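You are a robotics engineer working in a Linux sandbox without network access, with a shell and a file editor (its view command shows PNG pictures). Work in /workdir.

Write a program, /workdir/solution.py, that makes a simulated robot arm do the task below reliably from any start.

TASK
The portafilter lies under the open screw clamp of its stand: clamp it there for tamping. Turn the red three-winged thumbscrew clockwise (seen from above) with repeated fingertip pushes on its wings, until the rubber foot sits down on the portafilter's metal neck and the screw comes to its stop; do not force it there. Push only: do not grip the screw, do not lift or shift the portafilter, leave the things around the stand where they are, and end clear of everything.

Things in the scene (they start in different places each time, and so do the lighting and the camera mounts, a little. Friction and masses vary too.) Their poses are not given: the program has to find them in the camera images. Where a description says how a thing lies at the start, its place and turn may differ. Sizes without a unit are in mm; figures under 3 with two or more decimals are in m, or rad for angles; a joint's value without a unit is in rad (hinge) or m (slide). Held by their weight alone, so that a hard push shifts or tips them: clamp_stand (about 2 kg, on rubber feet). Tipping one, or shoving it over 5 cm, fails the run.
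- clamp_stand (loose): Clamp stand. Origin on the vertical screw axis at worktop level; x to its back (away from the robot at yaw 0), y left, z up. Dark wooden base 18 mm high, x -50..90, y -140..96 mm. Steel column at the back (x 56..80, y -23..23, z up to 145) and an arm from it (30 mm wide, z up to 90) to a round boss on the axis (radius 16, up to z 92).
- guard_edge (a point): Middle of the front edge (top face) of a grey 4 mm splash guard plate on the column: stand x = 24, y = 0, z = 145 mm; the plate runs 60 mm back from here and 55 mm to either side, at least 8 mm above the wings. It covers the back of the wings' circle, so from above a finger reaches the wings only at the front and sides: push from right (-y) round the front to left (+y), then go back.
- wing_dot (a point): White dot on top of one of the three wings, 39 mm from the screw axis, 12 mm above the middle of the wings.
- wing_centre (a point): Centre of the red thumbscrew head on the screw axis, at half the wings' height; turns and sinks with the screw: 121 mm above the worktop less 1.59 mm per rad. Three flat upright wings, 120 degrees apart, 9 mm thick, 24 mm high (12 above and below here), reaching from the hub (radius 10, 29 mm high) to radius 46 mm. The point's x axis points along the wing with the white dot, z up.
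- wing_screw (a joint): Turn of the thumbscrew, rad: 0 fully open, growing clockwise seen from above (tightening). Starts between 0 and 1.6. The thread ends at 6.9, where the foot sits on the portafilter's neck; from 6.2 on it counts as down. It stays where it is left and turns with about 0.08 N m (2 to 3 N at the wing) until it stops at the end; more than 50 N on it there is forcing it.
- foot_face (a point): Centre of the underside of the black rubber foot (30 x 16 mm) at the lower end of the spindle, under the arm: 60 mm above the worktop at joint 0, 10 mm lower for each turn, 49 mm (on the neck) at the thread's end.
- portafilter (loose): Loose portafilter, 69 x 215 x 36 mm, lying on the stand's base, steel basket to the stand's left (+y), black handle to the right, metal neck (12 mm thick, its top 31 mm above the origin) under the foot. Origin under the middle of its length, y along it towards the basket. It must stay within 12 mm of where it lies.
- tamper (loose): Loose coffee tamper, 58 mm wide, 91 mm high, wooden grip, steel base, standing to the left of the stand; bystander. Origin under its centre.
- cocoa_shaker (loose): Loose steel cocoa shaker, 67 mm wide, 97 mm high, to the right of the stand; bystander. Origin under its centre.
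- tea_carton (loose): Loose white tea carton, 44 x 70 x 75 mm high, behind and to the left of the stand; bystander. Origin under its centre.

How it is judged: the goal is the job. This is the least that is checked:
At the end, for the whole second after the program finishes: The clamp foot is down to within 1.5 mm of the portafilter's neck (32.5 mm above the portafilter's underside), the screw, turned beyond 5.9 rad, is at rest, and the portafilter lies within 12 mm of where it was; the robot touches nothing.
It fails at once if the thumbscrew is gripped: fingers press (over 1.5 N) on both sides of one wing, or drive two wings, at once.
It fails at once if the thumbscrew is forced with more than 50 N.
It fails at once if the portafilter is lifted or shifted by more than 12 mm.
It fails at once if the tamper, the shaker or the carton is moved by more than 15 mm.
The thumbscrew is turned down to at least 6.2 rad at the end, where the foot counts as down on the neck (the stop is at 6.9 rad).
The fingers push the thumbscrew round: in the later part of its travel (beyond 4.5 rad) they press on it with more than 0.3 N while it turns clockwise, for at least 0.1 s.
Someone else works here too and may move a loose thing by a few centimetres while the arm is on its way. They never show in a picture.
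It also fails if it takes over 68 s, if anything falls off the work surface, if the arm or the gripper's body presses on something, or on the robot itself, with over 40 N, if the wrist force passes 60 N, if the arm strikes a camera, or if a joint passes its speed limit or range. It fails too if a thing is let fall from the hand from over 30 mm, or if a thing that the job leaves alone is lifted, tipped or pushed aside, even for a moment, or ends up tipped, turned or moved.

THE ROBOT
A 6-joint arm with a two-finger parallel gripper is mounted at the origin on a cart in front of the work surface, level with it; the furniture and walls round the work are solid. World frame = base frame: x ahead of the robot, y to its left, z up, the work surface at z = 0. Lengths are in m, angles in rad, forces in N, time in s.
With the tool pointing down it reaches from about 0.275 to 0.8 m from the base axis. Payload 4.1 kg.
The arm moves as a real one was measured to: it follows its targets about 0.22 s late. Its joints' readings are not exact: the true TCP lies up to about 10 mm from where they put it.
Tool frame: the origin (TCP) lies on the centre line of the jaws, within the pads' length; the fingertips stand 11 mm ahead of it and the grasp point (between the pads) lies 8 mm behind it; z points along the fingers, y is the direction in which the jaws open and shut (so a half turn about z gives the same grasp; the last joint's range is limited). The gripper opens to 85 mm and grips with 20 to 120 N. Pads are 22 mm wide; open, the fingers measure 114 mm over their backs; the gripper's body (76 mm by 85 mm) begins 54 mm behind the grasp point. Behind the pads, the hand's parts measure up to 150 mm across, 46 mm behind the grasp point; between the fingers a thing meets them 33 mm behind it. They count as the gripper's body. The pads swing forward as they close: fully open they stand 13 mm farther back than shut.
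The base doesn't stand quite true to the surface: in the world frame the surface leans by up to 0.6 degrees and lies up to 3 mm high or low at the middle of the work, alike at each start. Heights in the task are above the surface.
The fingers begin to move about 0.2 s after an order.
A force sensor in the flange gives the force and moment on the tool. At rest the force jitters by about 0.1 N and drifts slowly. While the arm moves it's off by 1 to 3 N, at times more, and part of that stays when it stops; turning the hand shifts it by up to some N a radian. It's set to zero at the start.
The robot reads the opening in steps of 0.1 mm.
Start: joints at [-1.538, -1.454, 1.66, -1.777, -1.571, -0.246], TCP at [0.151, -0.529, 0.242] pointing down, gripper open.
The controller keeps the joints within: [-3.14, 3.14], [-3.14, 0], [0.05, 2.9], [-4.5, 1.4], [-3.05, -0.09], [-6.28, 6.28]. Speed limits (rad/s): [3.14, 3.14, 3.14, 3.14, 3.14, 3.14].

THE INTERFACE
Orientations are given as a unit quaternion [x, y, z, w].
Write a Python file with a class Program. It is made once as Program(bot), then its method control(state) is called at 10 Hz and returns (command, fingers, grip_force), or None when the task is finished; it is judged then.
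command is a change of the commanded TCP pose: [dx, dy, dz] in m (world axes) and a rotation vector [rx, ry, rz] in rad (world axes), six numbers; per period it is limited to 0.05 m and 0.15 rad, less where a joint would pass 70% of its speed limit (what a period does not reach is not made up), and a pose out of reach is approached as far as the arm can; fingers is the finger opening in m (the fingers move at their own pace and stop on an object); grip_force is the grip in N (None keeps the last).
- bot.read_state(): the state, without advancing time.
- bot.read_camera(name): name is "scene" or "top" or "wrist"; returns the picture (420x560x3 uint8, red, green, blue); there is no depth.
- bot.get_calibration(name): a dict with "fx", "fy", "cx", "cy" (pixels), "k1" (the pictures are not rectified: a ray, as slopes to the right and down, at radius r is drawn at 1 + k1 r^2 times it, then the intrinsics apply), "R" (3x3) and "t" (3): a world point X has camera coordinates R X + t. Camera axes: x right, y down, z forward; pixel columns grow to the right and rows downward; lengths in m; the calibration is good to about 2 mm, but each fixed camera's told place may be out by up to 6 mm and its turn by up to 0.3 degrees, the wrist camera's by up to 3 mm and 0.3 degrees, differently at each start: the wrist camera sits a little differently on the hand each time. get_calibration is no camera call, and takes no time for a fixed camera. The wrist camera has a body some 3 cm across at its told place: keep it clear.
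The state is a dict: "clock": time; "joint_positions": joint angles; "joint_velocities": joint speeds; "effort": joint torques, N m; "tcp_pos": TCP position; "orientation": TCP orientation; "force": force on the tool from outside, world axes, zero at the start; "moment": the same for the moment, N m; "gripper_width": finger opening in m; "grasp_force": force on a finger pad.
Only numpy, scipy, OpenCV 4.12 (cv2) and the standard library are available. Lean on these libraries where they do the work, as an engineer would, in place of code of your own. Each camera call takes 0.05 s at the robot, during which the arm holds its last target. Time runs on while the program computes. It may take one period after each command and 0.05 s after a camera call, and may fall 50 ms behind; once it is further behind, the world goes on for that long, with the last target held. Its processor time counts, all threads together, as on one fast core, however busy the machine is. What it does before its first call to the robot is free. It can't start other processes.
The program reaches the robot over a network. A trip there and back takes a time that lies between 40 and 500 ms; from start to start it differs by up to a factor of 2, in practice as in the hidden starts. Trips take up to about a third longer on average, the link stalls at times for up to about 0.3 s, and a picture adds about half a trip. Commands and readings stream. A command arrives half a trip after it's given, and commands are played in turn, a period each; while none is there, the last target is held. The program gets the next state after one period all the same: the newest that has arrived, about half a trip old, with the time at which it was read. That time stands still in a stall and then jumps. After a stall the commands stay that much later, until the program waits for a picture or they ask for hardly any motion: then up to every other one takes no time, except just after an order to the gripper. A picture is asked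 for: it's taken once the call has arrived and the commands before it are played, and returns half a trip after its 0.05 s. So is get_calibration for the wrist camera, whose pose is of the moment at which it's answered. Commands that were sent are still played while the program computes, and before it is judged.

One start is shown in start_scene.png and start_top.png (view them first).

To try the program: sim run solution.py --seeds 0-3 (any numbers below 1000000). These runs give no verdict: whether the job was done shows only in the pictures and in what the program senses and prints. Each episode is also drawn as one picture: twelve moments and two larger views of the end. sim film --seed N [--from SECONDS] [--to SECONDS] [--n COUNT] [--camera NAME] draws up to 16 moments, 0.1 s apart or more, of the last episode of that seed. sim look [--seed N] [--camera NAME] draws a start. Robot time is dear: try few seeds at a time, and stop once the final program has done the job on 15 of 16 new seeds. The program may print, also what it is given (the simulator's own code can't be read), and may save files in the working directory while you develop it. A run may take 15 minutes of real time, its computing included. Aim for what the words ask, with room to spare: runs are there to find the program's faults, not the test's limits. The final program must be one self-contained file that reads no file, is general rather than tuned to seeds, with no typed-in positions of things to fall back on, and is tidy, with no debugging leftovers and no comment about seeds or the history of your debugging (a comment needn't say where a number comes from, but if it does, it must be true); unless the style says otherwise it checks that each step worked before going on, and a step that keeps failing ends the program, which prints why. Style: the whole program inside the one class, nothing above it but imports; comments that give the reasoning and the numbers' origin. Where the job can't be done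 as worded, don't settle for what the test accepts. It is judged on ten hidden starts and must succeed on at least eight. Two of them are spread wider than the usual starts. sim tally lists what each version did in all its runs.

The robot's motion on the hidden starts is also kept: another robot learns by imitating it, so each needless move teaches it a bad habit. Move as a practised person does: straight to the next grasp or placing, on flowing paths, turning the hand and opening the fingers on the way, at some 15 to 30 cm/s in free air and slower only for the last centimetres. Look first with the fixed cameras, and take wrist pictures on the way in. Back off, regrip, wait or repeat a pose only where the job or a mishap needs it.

View /workdir/start_scene.png

View /workdir/start_top.png

```bash
cd /workdir; ls -la; sim --help; sim run --help; sim look --help; sim film --help; nproc; python3 -c "import matplotlib; print(matplotlib.__version__)"
```

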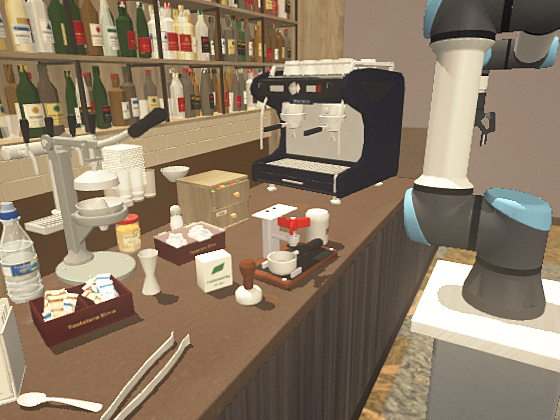

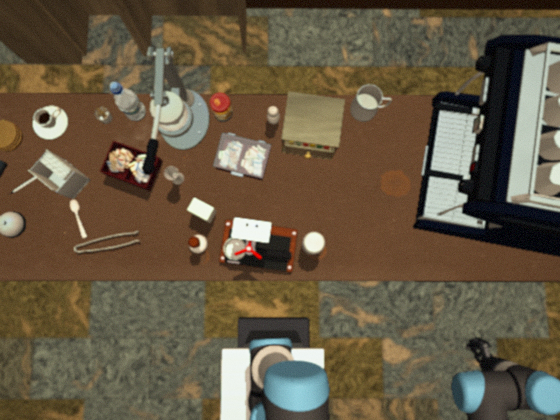

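```text
total 828
drwxr-xr-x  3 agent agent   4096 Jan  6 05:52 .
drwxr-xr-x 23 root  root    4096 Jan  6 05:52 ..
drwxr-xr-x  2 agent agent   4096 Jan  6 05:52 pics
-rw-r--r--  1 agent agent 409807 Jan  1  1970 start_scene.png
-rw-r--r--  1 agent agent 418308 Jan  1  1970 start_top.png
usage: sim [-h] {run,look,film,tally} ...

positional arguments:
  {run,look,film,tally}

options:
  -h, --help            show this help message and exit
usage: sim run [-h] [--seeds SEEDS] [--film] program

positional arguments:
  program

options:
  -h, --help     show this help message and exit
  --seeds SEEDS
  --film
usage: sim look [-h] [--seed SEED] [--camera CAMERA]

options:
  -h, --help       show this help message and exit
  --seed SEED
  --camera CAMERA
usage: sim film [-h] [--seed SEED] [--from START] [--to STOP] [--n N]
                [--camera CAMERA]

options:
  -h, --help       show this help message and exit
  --seed SEED
  --from START
  --to STOP
  --n N
  --camera CAMERA
4
Traceback (most recent call last):
  File "<string>", line 1, in <module>
    import matplotlib; print(matplotlib.__version__)
    ^^^^^^^^^^^^^^^^^
ModuleNotFoundError: No module named 'matplotlib'
```

```bash
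cd /workdir; mkdir -p d; cat > dump.py <<'E'
import numpy as np, cv2, pickle, time, os
class Program:
    def __init__(s, bot):
        s.bot=bot
        d={}
        print(bot.read_state())
        for n in ("scene","top","wrist"):
            d[n]=(bot.read_camera(n),bot.get_calibration(n)); print(n,d[n][1],bot.read_state()['clock'])
        d['state']=bot.read_state()
        pickle.dump(d,open('d/start_%d.pk'%time.time_ns(),'wb'))
    def control(s,st): return None
E
sim run dump.py --seeds 0-7; ls d pics
```

```text
seed 0: ran (1.82 s)
  peaks (forces smoothed over 0.04 s; joint_speed as a share of its limit): {'wrist_N': 0.02, 'joint_speed': 0.0}
  printed:
    {'clock': 0.0, 'joint_positions': array([-1.5381  , -1.4535  ,  1.660008, -1.777296, -1.5708  , -0.246108]), 'joint_velocities': array([ 0.00167295, -0.00118374, -0.00375042, -0.0014533 , -0.00295689,
            0.00021285]), 'effort': array([ 2.49754981e-03, -2.81763513e+01, -2.25650116e+01, -2.49756363e+00,
           -6.79521938e-03,  6.04619528e-03]), 'tcp_pos': array([ 0.15136472, -0.52874007,  0.24230186]), 'orientation': array([ 7.98500577e-01, -6.01994044e-01, -4.04328062e-06, -2.08779047e-06]), 'force': array([0., 0., 0.]), 'moment': array([-5.95190187e-05, -8.37451608e-04,  5.06583187e-04]), 'grasp_force': 0.0, 'gripper_width': 0.08542799999999999}
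    scene {'fx': 414.24785035162944, 'fy': 414.24785035162944, 'cx': 276.9524815971384, 'cy': 211.6831535280632, 'k1': 0.04368784260032105, 'R': array([[-0.87189271, -0.48906384, -0.0248932 ],
           [-0.13277022,  0.28501812, -0.94928222],
           [ 0.47135462, -0.82436717, -0.31343833]]), 't': array([0.45140137, 0.17330123, 0.86609837])} 0.1167
    top {'fx': 443.3103816414639, 'fy': 443.3103816414639, 'cx': 278.17857502032945, 'cy': 213.56353668555542, 'k1': 0.007589623110715628, 'R': array([[ 0.00262331, -0.99998265,  0.0052738 ],
           [-0.98943623, -0.00335998, -0.14492982],
           [ 0.14494503, -0.0048379 , -0.98942788]]), 't': array([0.00882874, 0.56967324, 1.34046822])} 0.275
    wrist {'fx': 389.95692618949937, 'fy': 389.95692618949937, 'cx': 274.1518416768581, 'cy': 209.70194028974814, 'k1': -0.07175873295392783, 'R': array([[-0.96146145, -0.27493802, -0.00098748],
           [-0.26062865,  0.91026602,  0.32169626],
           [-0.08754766,  0.30955592, -0.94684241]]), 't': array([0.01897693, 0.47905715, 0.55800135])} 0.4917
seed 1: ran (1.82 s)
  peaks (forces smoothed over 0.04 s; joint_speed as a share of its limit): {'wrist_N': 0.02, 'joint_speed': 0.0}
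  printed:
    {'clock': 0.0, 'joint_positions': array([-1.5381  , -1.4535  ,  1.659996, -1.777308, -1.5708  , -0.246096]), 'joint_velocities': array([-0.00079901,  0.00055882, -0.00322319, -0.00011433,  0.00392181,
            0.0033319 ]), 'effort': array([ 5.83621610e-03, -2.81965402e+01, -2.25573916e+01, -2.49527721e+00,
            1.02178810e-02,  1.42250146e-02]), 'tcp_pos': array([ 0.15136495, -0.52874732,  0.24230886]), 'orientation': array([ 7.98496965e-01, -6.01998835e-01,  3.49007100e-06,  7.25292030e-06]), 'force': array([0., 0., 0.]), 'moment': array([0.00970654, 0.00647065, 0.00365753]), 'grasp_force': 0.0, 'gripper_width': 0.08542799999999999}
    scene {'fx': 414.24785035162944, 'fy': 414.24785035162944, 'cx': 276.9524815971384, 'cy': 211.6831535280632, 'k1': 0.04368784260032105, 'R': array([[-0.85378423, -0.52060255, -0.00504665],
           [-0.16229091,  0.27534127, -0.94754886],
           [ 0.4946859 , -0.80818325, -0.31957109]]), 't': array([0.49368772, 0.18140828, 0.86203298])} 0.1167
    top {'fx': 443.3103816414639, 'fy': 443.3103816414639, 'cx': 278.17857502032945, 'cy': 213.56353668555542, 'k1': 0.007589623110715628, 'R': array([[-0.01920227, -0.99978734,  0.00751964],
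           [-0.99252021,  0.01815471, -0.12072299],
           [ 0.1205608 , -0.00978155, -0.99265775]]), 't': array([0.00304915, 0.53578427, 1.3496134 ])} 0.2667
    wrist {'fx': 389.95692618949937, 'fy': 389.95692618949937, 'cx': 274.1518416768581, 'cy': 209.70194028974814, 'k1': -0.07175873295392783, 'R': array([[-0.96146145, -0.27493802, -0.00098748],
           [-0.26062865,  0.91026602,  0.32169626],
           [-0.08754766,  0.30955592, -0.94684241]]), 't': array([0.01897584, 0.47905661, 0.55800301])} 0.4917
seed 2: ran (1.9 s)
  peaks (forces smoothed over 0.04 s; joint_speed as a share of its limit): {'wrist_N': 0.02, 'joint_speed': 0.0}
  printed:
    {'clock': 0.0, 'joint_positions': array([-1.538088, -1.4535  ,  1.660008, -1.777296, -1.5708  , -0.246096]), 'joint_velocities': array([-0.00124479, -0.00167302,  0.00210252,  0.00132419,  0.00218972,
           -0.00241561]), 'effort': array([ 2.55285830e-03, -2.82101114e+01, -2.25656132e+01, -2.49787055e+00,
           -5.39821561e-03, -1.12024145e-02]), 'tcp_pos': array([ 0.15137106, -0.52873825,  0.24230186]), 'orientation': array([ 7.98500577e-01, -6.01994044e-01, -4.04330567e-06, -2.08774195e-06]), 'force': array([0., 0., 0.]), 'moment': array([-0.00014901,  0.00141015,  0.00106338]), 'grasp_force': 0.0, 'gripper_width': 0.08542799999999999}
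    scene {'fx': 414.24785035162944, 'fy': 414.24785035162944, 'cx': 276.9524815971384, 'cy': 211.6831535280632, 'k1': 0.04368784260032105, 'R': array([[-0.85936482, -0.51135857,  0.00212316],
           [-0.16722438,  0.27710079, -0.94617713],
           [ 0.48324746, -0.81346639, -0.32364229]]), 't': array([0.45476947, 0.18662176, 0.86573153])} 0.1333
    top {'fx': 443.3103816414639, 'fy': 443.3103816414639, 'cx': 278.17857502032945, 'cy': 213.56353668555542, 'k1': 0.007589623110715628, 'R': array([[-2.91827144e-02, -9.99566992e-01, -3.76807562e-03],
           [-9.89572602e-01,  2.94224453e-02, -1.40997816e-01],
           [ 1.41047629e-01, -3.85914597e-04, -9.90002736e-01]]), 't': array([0.01486115, 0.55373125, 1.36877622])} 0.3
    wrist {'fx': 389.95692618949937, 'fy': 389.95692618949937, 'cx': 274.1518416768581, 'cy': 209.70194028974814, 'k1': -0.07175873295392783, 'R': array([[-0.96146139, -0.27493819, -0.00098754],
           [-0.26062883,  0.91026594,  0.32169633],
           [-0.08754769,  0.30955598, -0.94684238]]), 't': array([0.01897541, 0.47905469, 0.55800417])} 0.5583
seed 3: ran (1.77 s)
  peaks (forces smoothed over 0.04 s; joint_speed as a share of its limit): {'wrist_N': 0.02, 'joint_speed': 0.0}
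  printed:
    {'clock': 0.0, 'joint_positions': array([-1.5381  , -1.4535  ,  1.659996, -1.777296, -1.570788, -0.246096]), 'joint_velocities': array([-0.00183348,  0.00171472,  0.00022054,  0.00203576, -0.00068245,
           -0.00157615]), 'effort': array([-1.03330350e-02, -2.82329124e+01, -2.25690817e+01, -2.48059782e+00,
            1.86696570e-03, -2.32006039e-03]), 'tcp_pos': array([ 0.151368  , -0.52874407,  0.24230766]), 'orientation': array([ 7.98496965e-01, -6.01998835e-01,  4.39373219e-06, -1.18410503e-06]), 'force': array([0., 0., 0.]), 'moment': array([-0.00764142,  0.00119686,  0.00582525]), 'grasp_force': 0.0, 'gripper_width': 0.08542799999999999}
    scene {'fx': 414.24785035162944, 'fy': 414.24785035162944, 'cx': 276.9524815971384, 'cy': 211.6831535280632, 'k1': 0.04368784260032105, 'R': array([[-0.85424657, -0.51943512,  0.02121216],
           [-0.1800919 ,  0.25740388, -0.94937356],
           [ 0.48767788, -0.81481924, -0.31343244]]), 't': array([0.46733234, 0.20830275, 0.86846209])} 0.1083
    top {'fx': 443.3103816414639, 'fy': 443.3103816414639, 'cx': 278.17857502032945, 'cy': 213.56353668555542, 'k1': 0.007589623110715628, 'R': array([[-1.24159534e-02, -9.99922348e-01, -1.06825742e-03],
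           [-9.91709164e-01,  1.24506096e-02, -1.27898072e-01],
           [ 1.27901441e-01, -5.28575829e-04, -9.91786742e-01]]), 't': array([0.00477546, 0.55019611, 1.36904777])} 0.2417
    wrist {'fx': 389.95692618949937, 'fy': 389.95692618949937, 'cx': 274.1518416768581, 'cy': 209.70194028974814, 'k1': -0.07175873295392783, 'R': array([[-0.9614614 , -0.27493818, -0.00098758],
           [-0.26062884,  0.91026596,  0.32169627],
           [-0.08754762,  0.30955594, -0.9468424 ]]), 't': array([0.01897653, 0.47905602, 0.55800223])} 0.4417
seed 4: ran (1.73 s)
  peaks (forces smoothed over 0.04 s; joint_speed as a share of its limit): {'wrist_N': 0.02, 'joint_speed': 0.0}
  printed:
    {'clock': 0.0, 'joint_positions': array([-1.5381  , -1.4535  ,  1.660008, -1.777296, -1.5708  , -0.246096]), 'joint_velocities': array([-0.00050528,  0.00077515, -0.00118742, -0.00156117, -0.00162616,
            0.00106317]), 'effort': array([-1.32138384e-04, -2.82220570e+01, -2.25691507e+01, -2.49176510e+00,
           -1.91670022e-02, -8.53720068e-03]), 'tcp_pos': array([ 0.15136472, -0.52874007,  0.24230186]), 'orientation': array([ 7.98496965e-01, -6.01998835e-01, -4.04329315e-06, -2.08776621e-06]), 'force': array([0., 0., 0.]), 'moment': array([ 0.00135553, -0.00253529,  0.01186391]), 'grasp_force': 0.0, 'gripper_width': 0.08542799999999999}
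    scene {'fx': 414.24785035162944, 'fy': 414.24785035162944, 'cx': 276.9524815971384, 'cy': 211.6831535280632, 'k1': 0.04368784260032105, 'R': array([[-0.85974646, -0.51067008,  0.00721792],
           [-0.17520965,  0.28164287, -0.94338692],
           [ 0.47972659, -0.81233821, -0.33161578]]), 't': array([0.47699385, 0.19262496, 0.8842153 ])} 0.1
    top {'fx': 443.3103816414639, 'fy': 443.3103816414639, 'cx': 278.17857502032945, 'cy': 213.56353668555542, 'k1': 0.007589623110715628, 'R': array([[-0.03270766, -0.99943777,  0.00737265],
           [-0.9886266 ,  0.0312687 , -0.1471044 ],
           [ 0.14679116, -0.01210024, -0.98909349]]), 't': array([0.00653221, 0.57304124, 1.33124193])} 0.2333
    wrist {'fx': 389.95692618949937, 'fy': 389.95692618949937, 'cx': 274.1518416768581, 'cy': 209.70194028974814, 'k1': -0.07175873295392783, 'R': array([[-0.96146144, -0.27493802, -0.00098752],
           [-0.26062867,  0.91026602,  0.32169624],
           [-0.08754763,  0.30955591, -0.94684241]]), 't': array([0.01897549, 0.47905722, 0.55800331])} 0.4083
seed 5: ran (1.85 s, 0.12 s of it while the program computed)
  peaks (forces smoothed over 0.04 s; joint_speed as a share of its limit): {'wrist_N': 0.02, 'joint_speed': 0.0}
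  printed:
    {'clock': 0.0, 'joint_positions': array([-1.5381  , -1.4535  ,  1.659996, -1.777308, -1.5708  , -0.246108]), 'joint_velocities': array([ 0.00085675,  0.00370129, -0.0019134 , -0.00315606,  0.00112544,
            0.00015665]), 'effort': array([ 1.39074240e-03, -2.82502745e+01, -2.25845715e+01, -2.48466898e+00,
           -2.32991948e-02,  7.05557857e-03]), 'tcp_pos': array([ 0.15136495, -0.52874732,  0.24230886]), 'orientation': array([ 7.98500577e-01, -6.01994044e-01,  3.49002749e-06,  7.25294124e-06]), 'force': array([0., 0., 0.]), 'moment': array([-0.01141772, -0.00401574, -0.00097409]), 'grasp_force': 0.0, 'gripper_width': 0.08542799999999999}
    scene {'fx': 414.24785035162944, 'fy': 414.24785035162944, 'cx': 276.9524815971384, 'cy': 211.6831535280632, 'k1': 0.04368784260032105, 'R': array([[-0.85258934, -0.52243919, -0.01219454],
           [-0.14105575,  0.2525382 , -0.95725009],
           [ 0.50318455, -0.81442111, -0.28900443]]), 't': array([0.49546014, 0.20082057, 0.86550304])} 0.225
    top {'fx': 443.3103816414639, 'fy': 443.3103816414639, 'cx': 278.17857502032945, 'cy': 213.56353668555542, 'k1': 0.007589623110715628, 'R': array([[-0.01973299, -0.99979584,  0.0043459 ],
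           [-0.98811629,  0.01883937, -0.15254926],
           [ 0.15243624, -0.00730451, -0.98828631]]), 't': array([0.00560078, 0.55975448, 1.36150062])} 0.35
    wrist {'fx': 389.95692618949937, 'fy': 389.95692618949937, 'cx': 274.1518416768581, 'cy': 209.70194028974814, 'k1': -0.07175873295392783, 'R': array([[-0.96146144, -0.27493802, -0.00098747],
           [-0.26062866,  0.91026603,  0.32169622],
           [-0.08754766,  0.30955587, -0.94684242]]), 't': array([0.01897623, 0.47905499, 0.55800306])} 0.525
seed 6: ran (1.87 s)
  peaks (forces smoothed over 0.04 s; joint_speed as a share of its limit): {'wrist_N': 0.02, 'joint_speed': 0.0}
  printed:
    {'clock': 0.0, 'joint_positions': array([-1.5381  , -1.4535  ,  1.659996, -1.777296, -1.5708  , -0.246096]), 'joint_velocities': array([-2.04703923e-03,  3.01064042e-03,  9.26844284e-05, -1.84341612e-03,
           -1.12147613e-03,  1.32985153e-03]), 'effort': array([-4.91960768e-03, -2.82236820e+01, -2.25666319e+01, -2.47733717e+00,
            9.33627139e-03,  6.77225750e-03]), 'tcp_pos': array([ 0.15136485, -0.52874418,  0.24230766]), 'orientation': array([ 7.98496965e-01, -6.01998835e-01, -2.76611072e-07,  2.58257704e-06]), 'force': array([0., 0., 0.]), 'moment': array([ 0.00141222, -0.00764092,  0.00526869]), 'grasp_force': 0.0, 'gripper_width': 0.08542799999999999}
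    scene {'fx': 414.24785035162944, 'fy': 414.24785035162944, 'cx': 276.9524815971384, 'cy': 211.6831535280632, 'k1': 0.04368784260032105, 'R': array([[-0.86506161, -0.50116115, -0.02249249],
           [-0.13911408,  0.28272141, -0.94906052],
           [ 0.48199137, -0.8178668 , -0.31429001]]), 't': array([0.49084205, 0.19385568, 0.88293502])} 0.1333
    top {'fx': 443.3103816414639, 'fy': 443.3103816414639, 'cx': 278.17857502032945, 'cy': 213.56353668555542, 'k1': 0.007589623110715628, 'R': array([[ 0.02372771, -0.99971706,  0.00166937],
           [-0.9901877 , -0.02373149, -0.13771398],
           [ 0.13771463,  0.00161465, -0.99047063]]), 't': array([-0.02449434,  0.546847  ,  1.36959687])} 0.2917
    wrist {'fx': 389.95692618949937, 'fy': 389.95692618949937, 'cx': 274.1518416768581, 'cy': 209.70194028974814, 'k1': -0.07175873295392783, 'R': array([[-0.96146144, -0.27493802, -0.00098747],
           [-0.26062866,  0.91026603,  0.32169622],
           [-0.08754766,  0.30955587, -0.94684242]]), 't': array([0.01897606, 0.47905648, 0.55800276])} 0.5333
seed 7: ran (1.8 s)
  peaks (forces smoothed over 0.04 s; joint_speed as a share of its limit): {'wrist_N': 0.02, 'joint_speed': 0.0}
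  printed:
    {'clock': 0.0, 'joint_positions': array([-1.5381  , -1.4535  ,  1.659996, -1.777308, -1.5708  , -0.246108]), 'joint_velocities': array([-1.54004228e-03,  6.37092256e-05,  1.82118412e-05,  3.56372322e-04,
            2.98779782e-03, -1.85343546e-03]), 'effort': array([-5.31911010e-04, -2.82063237e+01, -2.25791108e+01, -2.46265443e+00,
           -1.71952019e-02, -2.15231600e-02]), 'tcp_pos': array([ 0.15136495, -0.52874732,  0.24230886]), 'orientation': array([ 7.98500577e-01, -6.01994044e-01,  3.49002749e-06,  7.25294124e-06]), 'force': array([0., 0., 0.]), 'moment': array([ 0.00900425, -0.0031385 , -0.00831366]), 'grasp_force': 0.0, 'gripper_width': 0.08542799999999999}
    scene {'fx': 414.24785035162944, 'fy': 414.24785035162944, 'cx': 276.9524815971384, 'cy': 211.6831535280632, 'k1': 0.04368784260032105, 'R': array([[-0.85360924, -0.52076496, -0.01245454],
           [-0.13903219,  0.25080534, -0.95800142],
           [ 0.50201724, -0.81602729, -0.28649285]]), 't': array([0.46529676, 0.20096703, 0.85794318])} 0.1083
    top {'fx': 443.3103816414639, 'fy': 443.3103816414639, 'cx': 278.17857502032945, 'cy': 213.56353668555542, 'k1': 0.007589623110715628, 'R': array([[-0.01574369, -0.99946793,  0.02856557],
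           [-0.99167633,  0.01195692, -0.12819938],
           [ 0.12778961, -0.03034613, -0.99133694]]), 't': array([-0.01876009,  0.54679927,  1.34204949])} 0.2583
    wrist {'fx': 389.95692618949937, 'fy': 389.95692618949937, 'cx': 274.1518416768581, 'cy': 209.70194028974814, 'k1': -0.07175873295392783, 'R': array([[-0.96146134, -0.2749384 , -0.00098745],
           [-0.26062901,  0.91026593,  0.32169622],
           [-0.0875478 ,  0.30955584, -0.94684242]]), 't': array([0.01897444, 0.47905643, 0.55800464])} 0.4667
8 run
d:
start_1799214761195093950.pk
start_1799214761244574922.pk
start_1799214761253412502.pk
start_1799214761382586670.pk
start_1799214773251113069.pk
start_1799214773416337107.pk
start_1799214773447843761.pk
start_1799214773511889128.pk

pics:
```

```bash
cd /workdir; cat > v.py <<'E'
import pickle,glob,cv2,numpy as np
from scipy.spatial.transform import Rotation as Ro
def proj(c,X):
    p=np.atleast_2d(X)@c['R'].T+c['t']; s=p[:,:2]/p[:,2:]; s=s*(1+c['k1']*(s**2).sum(1,keepdims=True))
    return s*[c['fx'],c['fy']]+[c['cx'],c['cy']]
rows=[]
for f in sorted(glob.glob('d/start*')):
    d=pickle.load(open(f,'rb')); r=[]
    for n in('top','scene'):
        im,c=d[n]; u,v=proj(c,[0.45,0.03,0.08])[0].astype(int)
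        r.append(cv2.resize(im[v-60:v+60,u-80:u+80,::-1],None,fx=3,fy=3,interpolation=cv2.INTER_CUBIC))
    rows.append(np.hstack(r))
cv2.imwrite('a.png',np.vstack([np.hstack(rows[i:i+2]) for i in range(0,8,2)]))
cv2.imwrite('b.png',d['wrist'][0][:,:,::-1])
c=d['wrist'][1];s=d['state'];R=Ro.from_quat(s['orientation']).as_matrix()
print(R, R.T@(-c['R'].T@c['t']-s['tcp_pos']), R.T@c['R'].T)
for n in('top','scene'): c=d[n][1];print(-c['R'].T@c['t'])
E
python3 v.py
```

View /workdir/a.png

View /workdir/b.png

```text
[[ 2.75194806e-01 -9.61388485e-01 -3.55116294e-06]
 [-9.61388485e-01 -2.75194806e-01 -3.79132078e-06]
 [ 2.66767054e-06  4.45739895e-06 -1.00000000e+00]] [ 0.08312551 -0.0184229  -0.13194037] [[-2.66952130e-04 -9.46842075e-01 -3.21698639e-01]
 [ 9.99999472e-01  6.63409254e-05 -1.02507853e-03]
 [ 9.91929268e-04 -3.21698743e-01  9.46841557e-01]]
[ 0.35344884 -0.01372133  1.43189484]
[0.0260096  0.91330706 0.47251869]
```

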